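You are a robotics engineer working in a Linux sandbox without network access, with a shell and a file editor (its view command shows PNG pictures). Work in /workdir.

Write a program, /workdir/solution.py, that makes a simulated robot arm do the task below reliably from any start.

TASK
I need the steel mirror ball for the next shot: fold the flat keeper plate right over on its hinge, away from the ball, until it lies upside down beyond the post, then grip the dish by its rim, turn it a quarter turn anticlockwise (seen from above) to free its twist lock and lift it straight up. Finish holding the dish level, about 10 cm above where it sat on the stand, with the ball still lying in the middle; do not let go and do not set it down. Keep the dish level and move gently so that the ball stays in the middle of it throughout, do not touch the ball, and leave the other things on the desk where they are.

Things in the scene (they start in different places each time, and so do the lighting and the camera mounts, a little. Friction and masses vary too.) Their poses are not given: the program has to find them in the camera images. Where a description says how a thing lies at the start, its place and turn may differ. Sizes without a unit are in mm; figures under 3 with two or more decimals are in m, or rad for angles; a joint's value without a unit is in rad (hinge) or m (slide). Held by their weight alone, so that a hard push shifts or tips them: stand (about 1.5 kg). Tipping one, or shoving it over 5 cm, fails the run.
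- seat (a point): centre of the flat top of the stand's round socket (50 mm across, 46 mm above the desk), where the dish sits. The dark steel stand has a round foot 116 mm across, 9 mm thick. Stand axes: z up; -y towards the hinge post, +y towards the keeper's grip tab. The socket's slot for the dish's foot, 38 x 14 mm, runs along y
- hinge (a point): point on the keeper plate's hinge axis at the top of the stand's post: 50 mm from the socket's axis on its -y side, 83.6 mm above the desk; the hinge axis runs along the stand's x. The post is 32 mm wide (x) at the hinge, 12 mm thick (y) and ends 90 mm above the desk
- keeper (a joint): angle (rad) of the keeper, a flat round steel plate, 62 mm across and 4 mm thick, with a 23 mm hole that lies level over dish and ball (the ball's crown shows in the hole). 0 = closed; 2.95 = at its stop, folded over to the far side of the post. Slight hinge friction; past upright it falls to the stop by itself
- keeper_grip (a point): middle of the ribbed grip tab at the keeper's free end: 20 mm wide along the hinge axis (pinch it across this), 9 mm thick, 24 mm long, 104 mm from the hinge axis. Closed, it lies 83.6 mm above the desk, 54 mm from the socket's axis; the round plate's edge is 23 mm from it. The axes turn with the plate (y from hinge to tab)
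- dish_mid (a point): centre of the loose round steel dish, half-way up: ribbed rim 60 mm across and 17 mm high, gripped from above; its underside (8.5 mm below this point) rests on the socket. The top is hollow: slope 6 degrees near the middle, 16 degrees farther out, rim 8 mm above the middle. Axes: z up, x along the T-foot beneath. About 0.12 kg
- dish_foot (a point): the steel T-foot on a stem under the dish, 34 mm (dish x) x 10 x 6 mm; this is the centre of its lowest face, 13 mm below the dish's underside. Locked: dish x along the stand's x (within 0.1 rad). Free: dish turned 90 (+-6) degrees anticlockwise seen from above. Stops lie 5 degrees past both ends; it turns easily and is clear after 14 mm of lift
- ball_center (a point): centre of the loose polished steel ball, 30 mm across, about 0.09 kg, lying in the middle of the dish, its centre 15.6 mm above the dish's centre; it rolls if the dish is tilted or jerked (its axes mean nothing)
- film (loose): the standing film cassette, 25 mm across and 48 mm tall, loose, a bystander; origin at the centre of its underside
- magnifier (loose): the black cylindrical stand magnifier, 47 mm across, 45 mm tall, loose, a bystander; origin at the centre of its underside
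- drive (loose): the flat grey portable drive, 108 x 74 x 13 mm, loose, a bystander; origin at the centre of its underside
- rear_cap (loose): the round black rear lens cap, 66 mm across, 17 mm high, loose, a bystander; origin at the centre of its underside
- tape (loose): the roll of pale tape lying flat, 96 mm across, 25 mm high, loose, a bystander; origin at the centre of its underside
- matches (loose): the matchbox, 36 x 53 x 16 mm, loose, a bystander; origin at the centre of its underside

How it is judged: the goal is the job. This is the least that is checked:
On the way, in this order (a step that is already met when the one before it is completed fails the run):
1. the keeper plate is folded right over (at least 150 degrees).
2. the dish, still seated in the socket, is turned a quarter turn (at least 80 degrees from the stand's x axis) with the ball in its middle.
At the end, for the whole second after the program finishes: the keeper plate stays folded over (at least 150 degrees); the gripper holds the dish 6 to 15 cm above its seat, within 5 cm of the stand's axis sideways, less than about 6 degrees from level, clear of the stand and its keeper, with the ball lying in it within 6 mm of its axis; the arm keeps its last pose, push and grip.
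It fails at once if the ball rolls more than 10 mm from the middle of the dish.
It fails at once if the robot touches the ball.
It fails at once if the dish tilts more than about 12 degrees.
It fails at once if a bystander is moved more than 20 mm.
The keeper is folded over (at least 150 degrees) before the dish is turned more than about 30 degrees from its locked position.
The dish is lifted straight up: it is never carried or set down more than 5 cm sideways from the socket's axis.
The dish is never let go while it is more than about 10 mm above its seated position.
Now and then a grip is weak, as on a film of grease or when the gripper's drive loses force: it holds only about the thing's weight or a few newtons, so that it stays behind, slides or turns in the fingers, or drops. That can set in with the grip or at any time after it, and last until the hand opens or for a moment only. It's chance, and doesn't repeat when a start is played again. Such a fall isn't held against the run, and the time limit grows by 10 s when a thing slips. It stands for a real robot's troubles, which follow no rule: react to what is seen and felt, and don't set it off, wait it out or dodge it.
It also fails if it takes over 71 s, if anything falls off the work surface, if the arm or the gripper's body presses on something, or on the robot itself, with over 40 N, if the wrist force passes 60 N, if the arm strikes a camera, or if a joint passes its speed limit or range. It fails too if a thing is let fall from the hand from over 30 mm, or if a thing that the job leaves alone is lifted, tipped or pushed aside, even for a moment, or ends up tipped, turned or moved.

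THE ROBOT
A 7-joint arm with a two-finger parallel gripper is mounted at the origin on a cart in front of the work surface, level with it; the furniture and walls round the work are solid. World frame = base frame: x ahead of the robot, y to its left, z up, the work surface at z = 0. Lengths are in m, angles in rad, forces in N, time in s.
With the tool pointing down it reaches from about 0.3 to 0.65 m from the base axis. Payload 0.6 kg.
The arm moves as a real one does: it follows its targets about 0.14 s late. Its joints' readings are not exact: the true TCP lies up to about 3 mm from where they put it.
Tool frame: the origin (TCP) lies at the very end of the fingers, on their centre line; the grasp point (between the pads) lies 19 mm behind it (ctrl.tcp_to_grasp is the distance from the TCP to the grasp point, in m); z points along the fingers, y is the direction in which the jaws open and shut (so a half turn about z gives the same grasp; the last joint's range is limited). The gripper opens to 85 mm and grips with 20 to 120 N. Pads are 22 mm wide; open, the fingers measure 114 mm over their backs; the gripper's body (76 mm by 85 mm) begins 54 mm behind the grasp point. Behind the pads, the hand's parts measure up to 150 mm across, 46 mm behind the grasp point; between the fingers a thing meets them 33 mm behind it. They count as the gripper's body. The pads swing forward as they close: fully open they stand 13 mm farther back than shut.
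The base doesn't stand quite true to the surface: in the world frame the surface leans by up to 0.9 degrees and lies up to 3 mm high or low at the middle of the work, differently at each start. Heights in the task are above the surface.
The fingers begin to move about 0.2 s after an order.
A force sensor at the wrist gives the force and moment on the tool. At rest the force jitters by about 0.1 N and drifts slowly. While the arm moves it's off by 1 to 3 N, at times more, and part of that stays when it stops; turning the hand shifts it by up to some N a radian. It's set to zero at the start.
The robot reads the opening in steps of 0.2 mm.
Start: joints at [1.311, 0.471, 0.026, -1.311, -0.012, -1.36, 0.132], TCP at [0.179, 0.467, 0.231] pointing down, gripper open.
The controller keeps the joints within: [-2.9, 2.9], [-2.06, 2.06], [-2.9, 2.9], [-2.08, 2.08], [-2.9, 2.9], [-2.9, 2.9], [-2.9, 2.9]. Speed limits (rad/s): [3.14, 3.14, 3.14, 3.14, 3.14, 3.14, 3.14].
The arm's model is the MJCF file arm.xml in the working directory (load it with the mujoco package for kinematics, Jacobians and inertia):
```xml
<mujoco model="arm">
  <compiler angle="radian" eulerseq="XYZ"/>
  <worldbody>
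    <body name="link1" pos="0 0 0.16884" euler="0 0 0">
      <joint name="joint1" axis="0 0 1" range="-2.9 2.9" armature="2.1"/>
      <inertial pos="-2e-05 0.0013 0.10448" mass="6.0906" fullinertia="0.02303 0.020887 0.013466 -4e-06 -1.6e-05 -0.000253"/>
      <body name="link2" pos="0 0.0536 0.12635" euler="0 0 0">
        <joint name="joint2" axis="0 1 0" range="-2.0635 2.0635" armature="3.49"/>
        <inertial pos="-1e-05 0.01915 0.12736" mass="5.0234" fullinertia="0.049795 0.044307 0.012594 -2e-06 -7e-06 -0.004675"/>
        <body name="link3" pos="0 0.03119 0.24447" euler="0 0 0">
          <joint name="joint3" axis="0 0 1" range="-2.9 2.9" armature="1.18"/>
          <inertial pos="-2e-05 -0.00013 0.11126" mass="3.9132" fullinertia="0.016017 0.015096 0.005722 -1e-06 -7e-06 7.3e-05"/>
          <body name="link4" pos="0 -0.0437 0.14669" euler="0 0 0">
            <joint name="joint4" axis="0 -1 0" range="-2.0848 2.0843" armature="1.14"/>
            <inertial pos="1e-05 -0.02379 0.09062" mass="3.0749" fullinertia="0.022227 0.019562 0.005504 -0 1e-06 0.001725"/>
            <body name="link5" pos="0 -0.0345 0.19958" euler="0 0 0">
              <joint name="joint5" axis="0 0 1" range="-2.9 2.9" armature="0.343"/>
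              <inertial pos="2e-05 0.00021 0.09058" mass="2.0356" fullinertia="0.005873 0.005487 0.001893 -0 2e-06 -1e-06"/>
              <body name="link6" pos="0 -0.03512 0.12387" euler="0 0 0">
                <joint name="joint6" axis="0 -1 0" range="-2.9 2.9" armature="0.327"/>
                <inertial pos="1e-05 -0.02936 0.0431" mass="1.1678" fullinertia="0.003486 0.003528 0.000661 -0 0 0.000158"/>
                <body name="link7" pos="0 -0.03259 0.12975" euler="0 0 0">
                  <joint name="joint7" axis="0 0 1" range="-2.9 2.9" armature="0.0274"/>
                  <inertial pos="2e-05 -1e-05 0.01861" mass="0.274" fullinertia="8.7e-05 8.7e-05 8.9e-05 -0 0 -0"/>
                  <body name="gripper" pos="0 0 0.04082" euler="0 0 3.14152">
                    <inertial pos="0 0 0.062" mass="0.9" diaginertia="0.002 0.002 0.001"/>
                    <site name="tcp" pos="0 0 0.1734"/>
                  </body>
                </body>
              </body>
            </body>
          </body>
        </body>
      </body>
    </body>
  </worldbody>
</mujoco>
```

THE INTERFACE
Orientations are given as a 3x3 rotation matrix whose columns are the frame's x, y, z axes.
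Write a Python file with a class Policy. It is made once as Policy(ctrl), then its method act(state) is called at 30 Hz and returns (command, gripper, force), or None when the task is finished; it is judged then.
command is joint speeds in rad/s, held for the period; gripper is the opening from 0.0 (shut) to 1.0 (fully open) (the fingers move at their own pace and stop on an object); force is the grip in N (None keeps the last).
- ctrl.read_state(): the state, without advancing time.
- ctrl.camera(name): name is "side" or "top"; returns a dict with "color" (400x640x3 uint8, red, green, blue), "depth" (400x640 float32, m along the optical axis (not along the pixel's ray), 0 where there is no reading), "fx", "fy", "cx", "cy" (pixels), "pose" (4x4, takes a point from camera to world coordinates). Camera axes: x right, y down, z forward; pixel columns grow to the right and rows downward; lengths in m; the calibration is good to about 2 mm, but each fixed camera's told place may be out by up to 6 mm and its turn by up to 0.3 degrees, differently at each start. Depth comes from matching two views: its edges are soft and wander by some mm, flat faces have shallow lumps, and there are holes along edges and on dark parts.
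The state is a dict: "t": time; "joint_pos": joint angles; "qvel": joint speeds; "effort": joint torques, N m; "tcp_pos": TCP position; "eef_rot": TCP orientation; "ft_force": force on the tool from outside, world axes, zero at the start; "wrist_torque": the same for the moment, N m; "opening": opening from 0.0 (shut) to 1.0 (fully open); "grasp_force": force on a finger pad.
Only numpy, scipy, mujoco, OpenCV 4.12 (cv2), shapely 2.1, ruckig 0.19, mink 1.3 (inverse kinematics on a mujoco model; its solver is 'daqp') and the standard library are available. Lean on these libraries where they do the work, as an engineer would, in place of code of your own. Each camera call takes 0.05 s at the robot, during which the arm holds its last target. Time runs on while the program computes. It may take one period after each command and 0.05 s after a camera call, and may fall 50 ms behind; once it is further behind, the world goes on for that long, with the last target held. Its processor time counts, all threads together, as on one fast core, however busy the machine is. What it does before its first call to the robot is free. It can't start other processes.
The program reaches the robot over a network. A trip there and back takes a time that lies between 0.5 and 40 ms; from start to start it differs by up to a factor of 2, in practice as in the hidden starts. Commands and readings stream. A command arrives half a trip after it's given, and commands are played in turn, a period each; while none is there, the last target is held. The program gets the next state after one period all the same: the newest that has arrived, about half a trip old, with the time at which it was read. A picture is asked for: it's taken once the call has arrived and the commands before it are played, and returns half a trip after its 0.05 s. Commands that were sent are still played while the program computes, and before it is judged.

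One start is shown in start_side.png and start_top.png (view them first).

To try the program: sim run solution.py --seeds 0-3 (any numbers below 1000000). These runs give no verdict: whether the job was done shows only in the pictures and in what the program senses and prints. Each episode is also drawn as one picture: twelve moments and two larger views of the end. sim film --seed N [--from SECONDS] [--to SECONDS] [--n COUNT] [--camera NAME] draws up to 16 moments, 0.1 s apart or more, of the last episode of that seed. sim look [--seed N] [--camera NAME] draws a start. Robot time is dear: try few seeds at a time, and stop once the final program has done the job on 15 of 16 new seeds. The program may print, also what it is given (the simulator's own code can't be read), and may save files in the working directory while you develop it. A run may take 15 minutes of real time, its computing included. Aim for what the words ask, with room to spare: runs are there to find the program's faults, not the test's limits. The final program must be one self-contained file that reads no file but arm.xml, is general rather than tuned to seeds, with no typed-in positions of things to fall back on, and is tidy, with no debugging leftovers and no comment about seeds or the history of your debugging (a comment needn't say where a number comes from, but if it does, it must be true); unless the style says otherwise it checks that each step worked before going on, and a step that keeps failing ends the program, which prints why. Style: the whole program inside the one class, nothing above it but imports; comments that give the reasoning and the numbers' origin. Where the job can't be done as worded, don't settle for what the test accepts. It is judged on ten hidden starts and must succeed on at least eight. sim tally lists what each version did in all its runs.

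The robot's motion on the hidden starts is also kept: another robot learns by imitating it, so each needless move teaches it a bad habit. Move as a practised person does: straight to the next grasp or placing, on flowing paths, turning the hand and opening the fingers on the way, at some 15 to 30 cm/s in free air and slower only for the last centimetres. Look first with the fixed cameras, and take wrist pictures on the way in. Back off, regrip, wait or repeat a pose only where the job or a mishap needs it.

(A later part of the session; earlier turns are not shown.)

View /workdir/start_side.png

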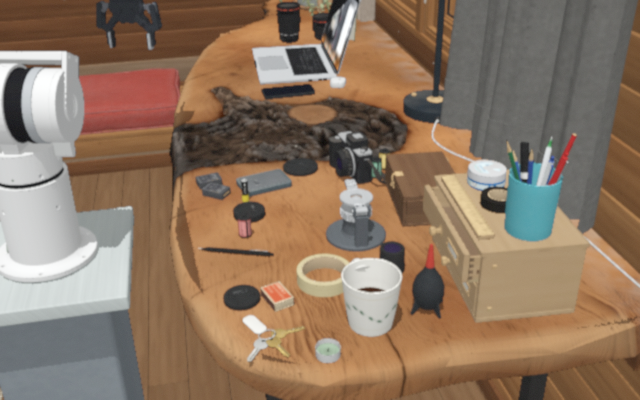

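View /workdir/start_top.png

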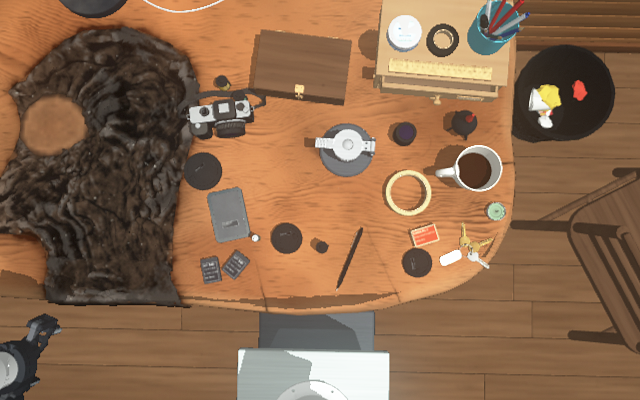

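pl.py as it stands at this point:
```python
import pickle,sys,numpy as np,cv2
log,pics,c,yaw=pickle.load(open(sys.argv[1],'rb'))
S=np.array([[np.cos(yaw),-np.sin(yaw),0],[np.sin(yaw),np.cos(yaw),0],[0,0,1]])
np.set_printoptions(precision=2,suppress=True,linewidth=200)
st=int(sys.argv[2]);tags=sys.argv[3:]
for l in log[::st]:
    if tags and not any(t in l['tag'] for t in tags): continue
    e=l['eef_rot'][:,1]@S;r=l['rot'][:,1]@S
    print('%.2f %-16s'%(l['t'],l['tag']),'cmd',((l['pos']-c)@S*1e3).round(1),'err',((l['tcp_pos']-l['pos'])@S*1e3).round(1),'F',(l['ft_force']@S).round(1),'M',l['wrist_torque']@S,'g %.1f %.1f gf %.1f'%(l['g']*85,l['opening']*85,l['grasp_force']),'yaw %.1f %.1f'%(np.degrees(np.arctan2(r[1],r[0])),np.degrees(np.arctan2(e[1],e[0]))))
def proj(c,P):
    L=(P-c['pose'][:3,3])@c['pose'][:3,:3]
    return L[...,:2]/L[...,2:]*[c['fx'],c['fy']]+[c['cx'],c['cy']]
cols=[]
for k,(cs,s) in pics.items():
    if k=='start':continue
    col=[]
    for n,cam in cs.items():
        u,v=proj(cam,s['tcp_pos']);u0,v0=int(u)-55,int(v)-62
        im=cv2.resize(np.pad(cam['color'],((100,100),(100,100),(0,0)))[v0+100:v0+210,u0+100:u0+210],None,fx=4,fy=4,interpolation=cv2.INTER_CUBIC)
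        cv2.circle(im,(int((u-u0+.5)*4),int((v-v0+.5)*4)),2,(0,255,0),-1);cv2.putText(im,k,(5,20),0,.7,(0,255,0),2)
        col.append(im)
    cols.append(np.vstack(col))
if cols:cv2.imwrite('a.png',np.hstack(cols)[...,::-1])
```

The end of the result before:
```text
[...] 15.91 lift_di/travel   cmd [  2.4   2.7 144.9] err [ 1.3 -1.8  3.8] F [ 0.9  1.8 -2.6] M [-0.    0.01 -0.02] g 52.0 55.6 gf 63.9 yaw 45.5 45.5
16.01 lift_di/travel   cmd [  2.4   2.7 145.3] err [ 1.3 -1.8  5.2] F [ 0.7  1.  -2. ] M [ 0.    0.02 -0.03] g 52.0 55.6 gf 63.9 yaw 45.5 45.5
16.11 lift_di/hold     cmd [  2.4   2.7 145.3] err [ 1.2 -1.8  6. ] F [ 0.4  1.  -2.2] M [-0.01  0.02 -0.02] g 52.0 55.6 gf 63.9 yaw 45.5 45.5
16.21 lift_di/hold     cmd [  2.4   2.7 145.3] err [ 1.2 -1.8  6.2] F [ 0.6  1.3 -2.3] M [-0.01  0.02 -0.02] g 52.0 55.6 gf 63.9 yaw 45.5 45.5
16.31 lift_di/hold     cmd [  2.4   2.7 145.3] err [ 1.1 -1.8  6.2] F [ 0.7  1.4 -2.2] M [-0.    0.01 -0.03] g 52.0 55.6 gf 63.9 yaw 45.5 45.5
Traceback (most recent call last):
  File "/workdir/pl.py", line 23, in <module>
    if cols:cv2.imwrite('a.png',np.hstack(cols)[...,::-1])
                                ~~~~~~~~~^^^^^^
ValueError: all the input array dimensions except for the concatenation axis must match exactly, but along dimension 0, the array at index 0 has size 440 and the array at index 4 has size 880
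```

```bash
cd /workdir; sed -i 's/cols.append(np.vstack(col))/cols.extend(col)/; s/^if cols:.*/cols+=[cols[0]*0]*(-len(cols)%4);cv2.imwrite("a.png",np.vstack([np.hstack(cols[i:i+4]) for i in range(0,len(cols),4)])[...,::-1])/' pl.py; python pl.py data/r0.pkl 1000
cat > lag.py <<'E'
import pickle,numpy as np,sys
from scipy import optimize,signal
np.set_printoptions(precision=1,suppress=True,linewidth=200)
log=pickle.load(open(sys.argv[1],'rb'))[0]
t=np.array([l['t'] for l in log]);q=np.array([l['q'] for l in log]);m=np.array([l['joint_pos'] for l in log])
tt=np.arange(-1,t[-1]+1,.002);Q=np.stack([np.interp(tt,t,q[:,j]) for j in range(7)],1)
def res(p):
    y=Q-Q[0]
    for tau in p[1:]:
        a=np.exp(-.002/abs(tau));y=signal.lfilter([1-a],[1,-a],y,axis=0)
    y=y+Q[0]
    return m-np.stack([np.interp(t-p[0],tt,y[:,j]) for j in range(7)],1)
r=optimize.least_squares(lambda p:(lambda e:(e-e.mean(0)).ravel())(res(p)),[.08,.08]);print(r.x*1e3)
e=res(r.x)
for i in [*range(0,20,2),*range(20,len(t),12)]: print('%.2f'%t[i],log[i]['tag'],e[i]*1e3)
E
python lag.py data/r0.pkl
```

View /workdir/a.png

View /workdir/pics/film_10_1.png

```text
0.00 travel           cmd [-220.6  510.   225.3] err [-0.  0. -0.] F [0. 0. 0.] M [ 0.   -0.01  0.  ] g 55.0 85.0 gf 0.0 yaw -41.4 -41.4
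[104.   65.6]
0.00 travel [ 0.  0.  0.  0. -0. -0.  0.]
0.17 travel [ 0.  -0.  -0.1  0.4 -0.  -0.   0.1]
0.24 travel [ 0.3  0.   0.1  0.4  0.  -0.   0.1]
0.31 travel [ 0.4  0.2 -0.   0.8 -0.  -0.2  0.2]
0.38 travel [ 1.  -0.5  0.5  1.7  0.2 -0.6 -0.1]
0.44 travel [ 1.2 -3.2  0.3  2.2  0.1 -0.9 -0.4]
0.51 travel [ 0.9 -5.7 -0.1  1.9  0.3 -0.6 -0.7]
0.57 travel [ 0.5 -7.6 -0.6  1.2 -0.2 -0.5 -1. ]
0.64 travel [-0.  -9.1 -1.1  0.7 -0.7 -0.4 -1.3]
0.71 travel [ -0.5 -10.2  -1.5   0.5  -0.8   0.3  -1.5]
0.78 travel [ -0.7 -10.6  -1.5   0.5  -0.8   2.1  -1.7]
1.18 travel [ -2.3 -12.9  -2.3  -1.7  -1.2   2.1  -1.4]
1.57 travel [ -2.1 -11.   -1.7  -1.3  -0.9   2.9  -1. ]
1.98 travel [ -1.7 -10.2  -1.3   1.4  -0.5   0.9  -0.3]
2.38 travel [-3.4 -8.6 -1.5  1.2 -0.2  0.8 -0.7]
2.77 travel [  0.1 -10.8  -1.4   0.9  -1.3  -0.   -0.2]
3.27 travel [  0.4 -11.2  -1.6   0.5  -1.9   0.6   0.2]
3.67 travel [-1.6 -9.6 -2.4 -0.4 -1.7  0.2  0. ]
4.08 close_o [  0.1 -10.8  -2.2   0.4  -1.6  -0.    0. ]
4.47 swing_k [  0.2 -10.8  -2.2   0.3  -1.3  -0.8   0.4]
4.88 swing_k [-0.6 -9.2 -1.7 -1.4 -1.3  2.  -1.2]
5.28 swing_k [ -0.8 -12.   -2.2  -1.3  -0.9   0.8  -1.7]
5.67 swing_k [ -0.6 -12.7  -1.9  -1.5   0.    1.4  -1.3]
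6.08 swing_k [ -0.3 -15.2  -1.8  -1.7  -0.1  -0.9  -1.3]
6.47 swing_k [ -2.  -15.9  -3.    0.3  -4.3  -1.1  -1.1]
6.88 swing_k [ -3.  -12.3  -4.1   0.2  -3.6  -0.   -0.4]
7.28 release [  0.4 -11.   -2.    0.   -1.7  -0.4  -0.3]
7.67 travel [  0.7 -10.2  -0.4  -0.4   0.3  -0.1   0.1]
8.07 travel [ -2.8 -10.   -2.4   1.   -1.1  -0.6   3. ]
8.47 travel [ -0.7 -13.3  -2.3   3.6  -2.8  -2.9   2. ]
8.88 travel [  2.5 -16.9  -1.3   5.   -2.5  -2.6  -2.6]
9.28 travel [ -0.  -13.8  -2.    3.3  -0.6  -3.   -0. ]
9.68 close_o [ -0.  -12.   -2.    1.5  -1.6  -0.7  -0. ]
10.07 close_o [ -0.3 -10.9  -1.8   0.3  -1.2  -0.7  -0.2]
10.47 turn_to [ -1.2 -10.6  -1.8   1.8  -1.6  -0.3   0.1]
10.88 turn_to [-1.6 -8.5 -1.9  1.  -2.3  3.2 -0.5]
11.28 turn_to [-1.6 -8.5 -1.8  1.1 -2.3  3.3 -0.2]
11.68 turn_to [-1.5 -9.2 -1.5  0.4 -2.1  4.7 -0.1]
12.07 turn_to [ -1.6 -10.5  -1.5  -0.8  -2.1   5.9   1. ]
12.47 turn_to [ -1.4 -10.7  -1.6  -0.3  -2.2   4.5   0.5]
12.88 turn_to [ -0.3 -10.6  -1.7   0.3  -2.2   0.8  -0.5]
13.28 turn_to [ -0.1 -10.7  -1.9  -0.   -2.   -0.6  -0.4]
13.68 lift_di/travel [ -0.4 -10.4  -2.5  -0.4  -2.2  -1.2   0.9]
14.07 lift_di/travel [ -0.2 -10.2  -2.4  -0.   -1.6  -1.   -0.5]
14.47 lift_di/travel [-0.1 -9.9 -2.3  0.2 -1.7  0.   0.1]
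14.88 lift_di/travel [ -0.3 -11.1  -2.    0.3  -1.5  -0.6   0.2]
15.28 lift_di/travel [ -0.1 -11.5  -2.1   0.6  -1.6  -0.7   0. ]
15.68 lift_di/travel [ -0.2 -11.   -1.9   0.5  -1.6  -0.5   0. ]
16.07 lift_di/travel [ -0.2 -10.7  -1.9   0.3  -1.6  -0.1   0. ]
```

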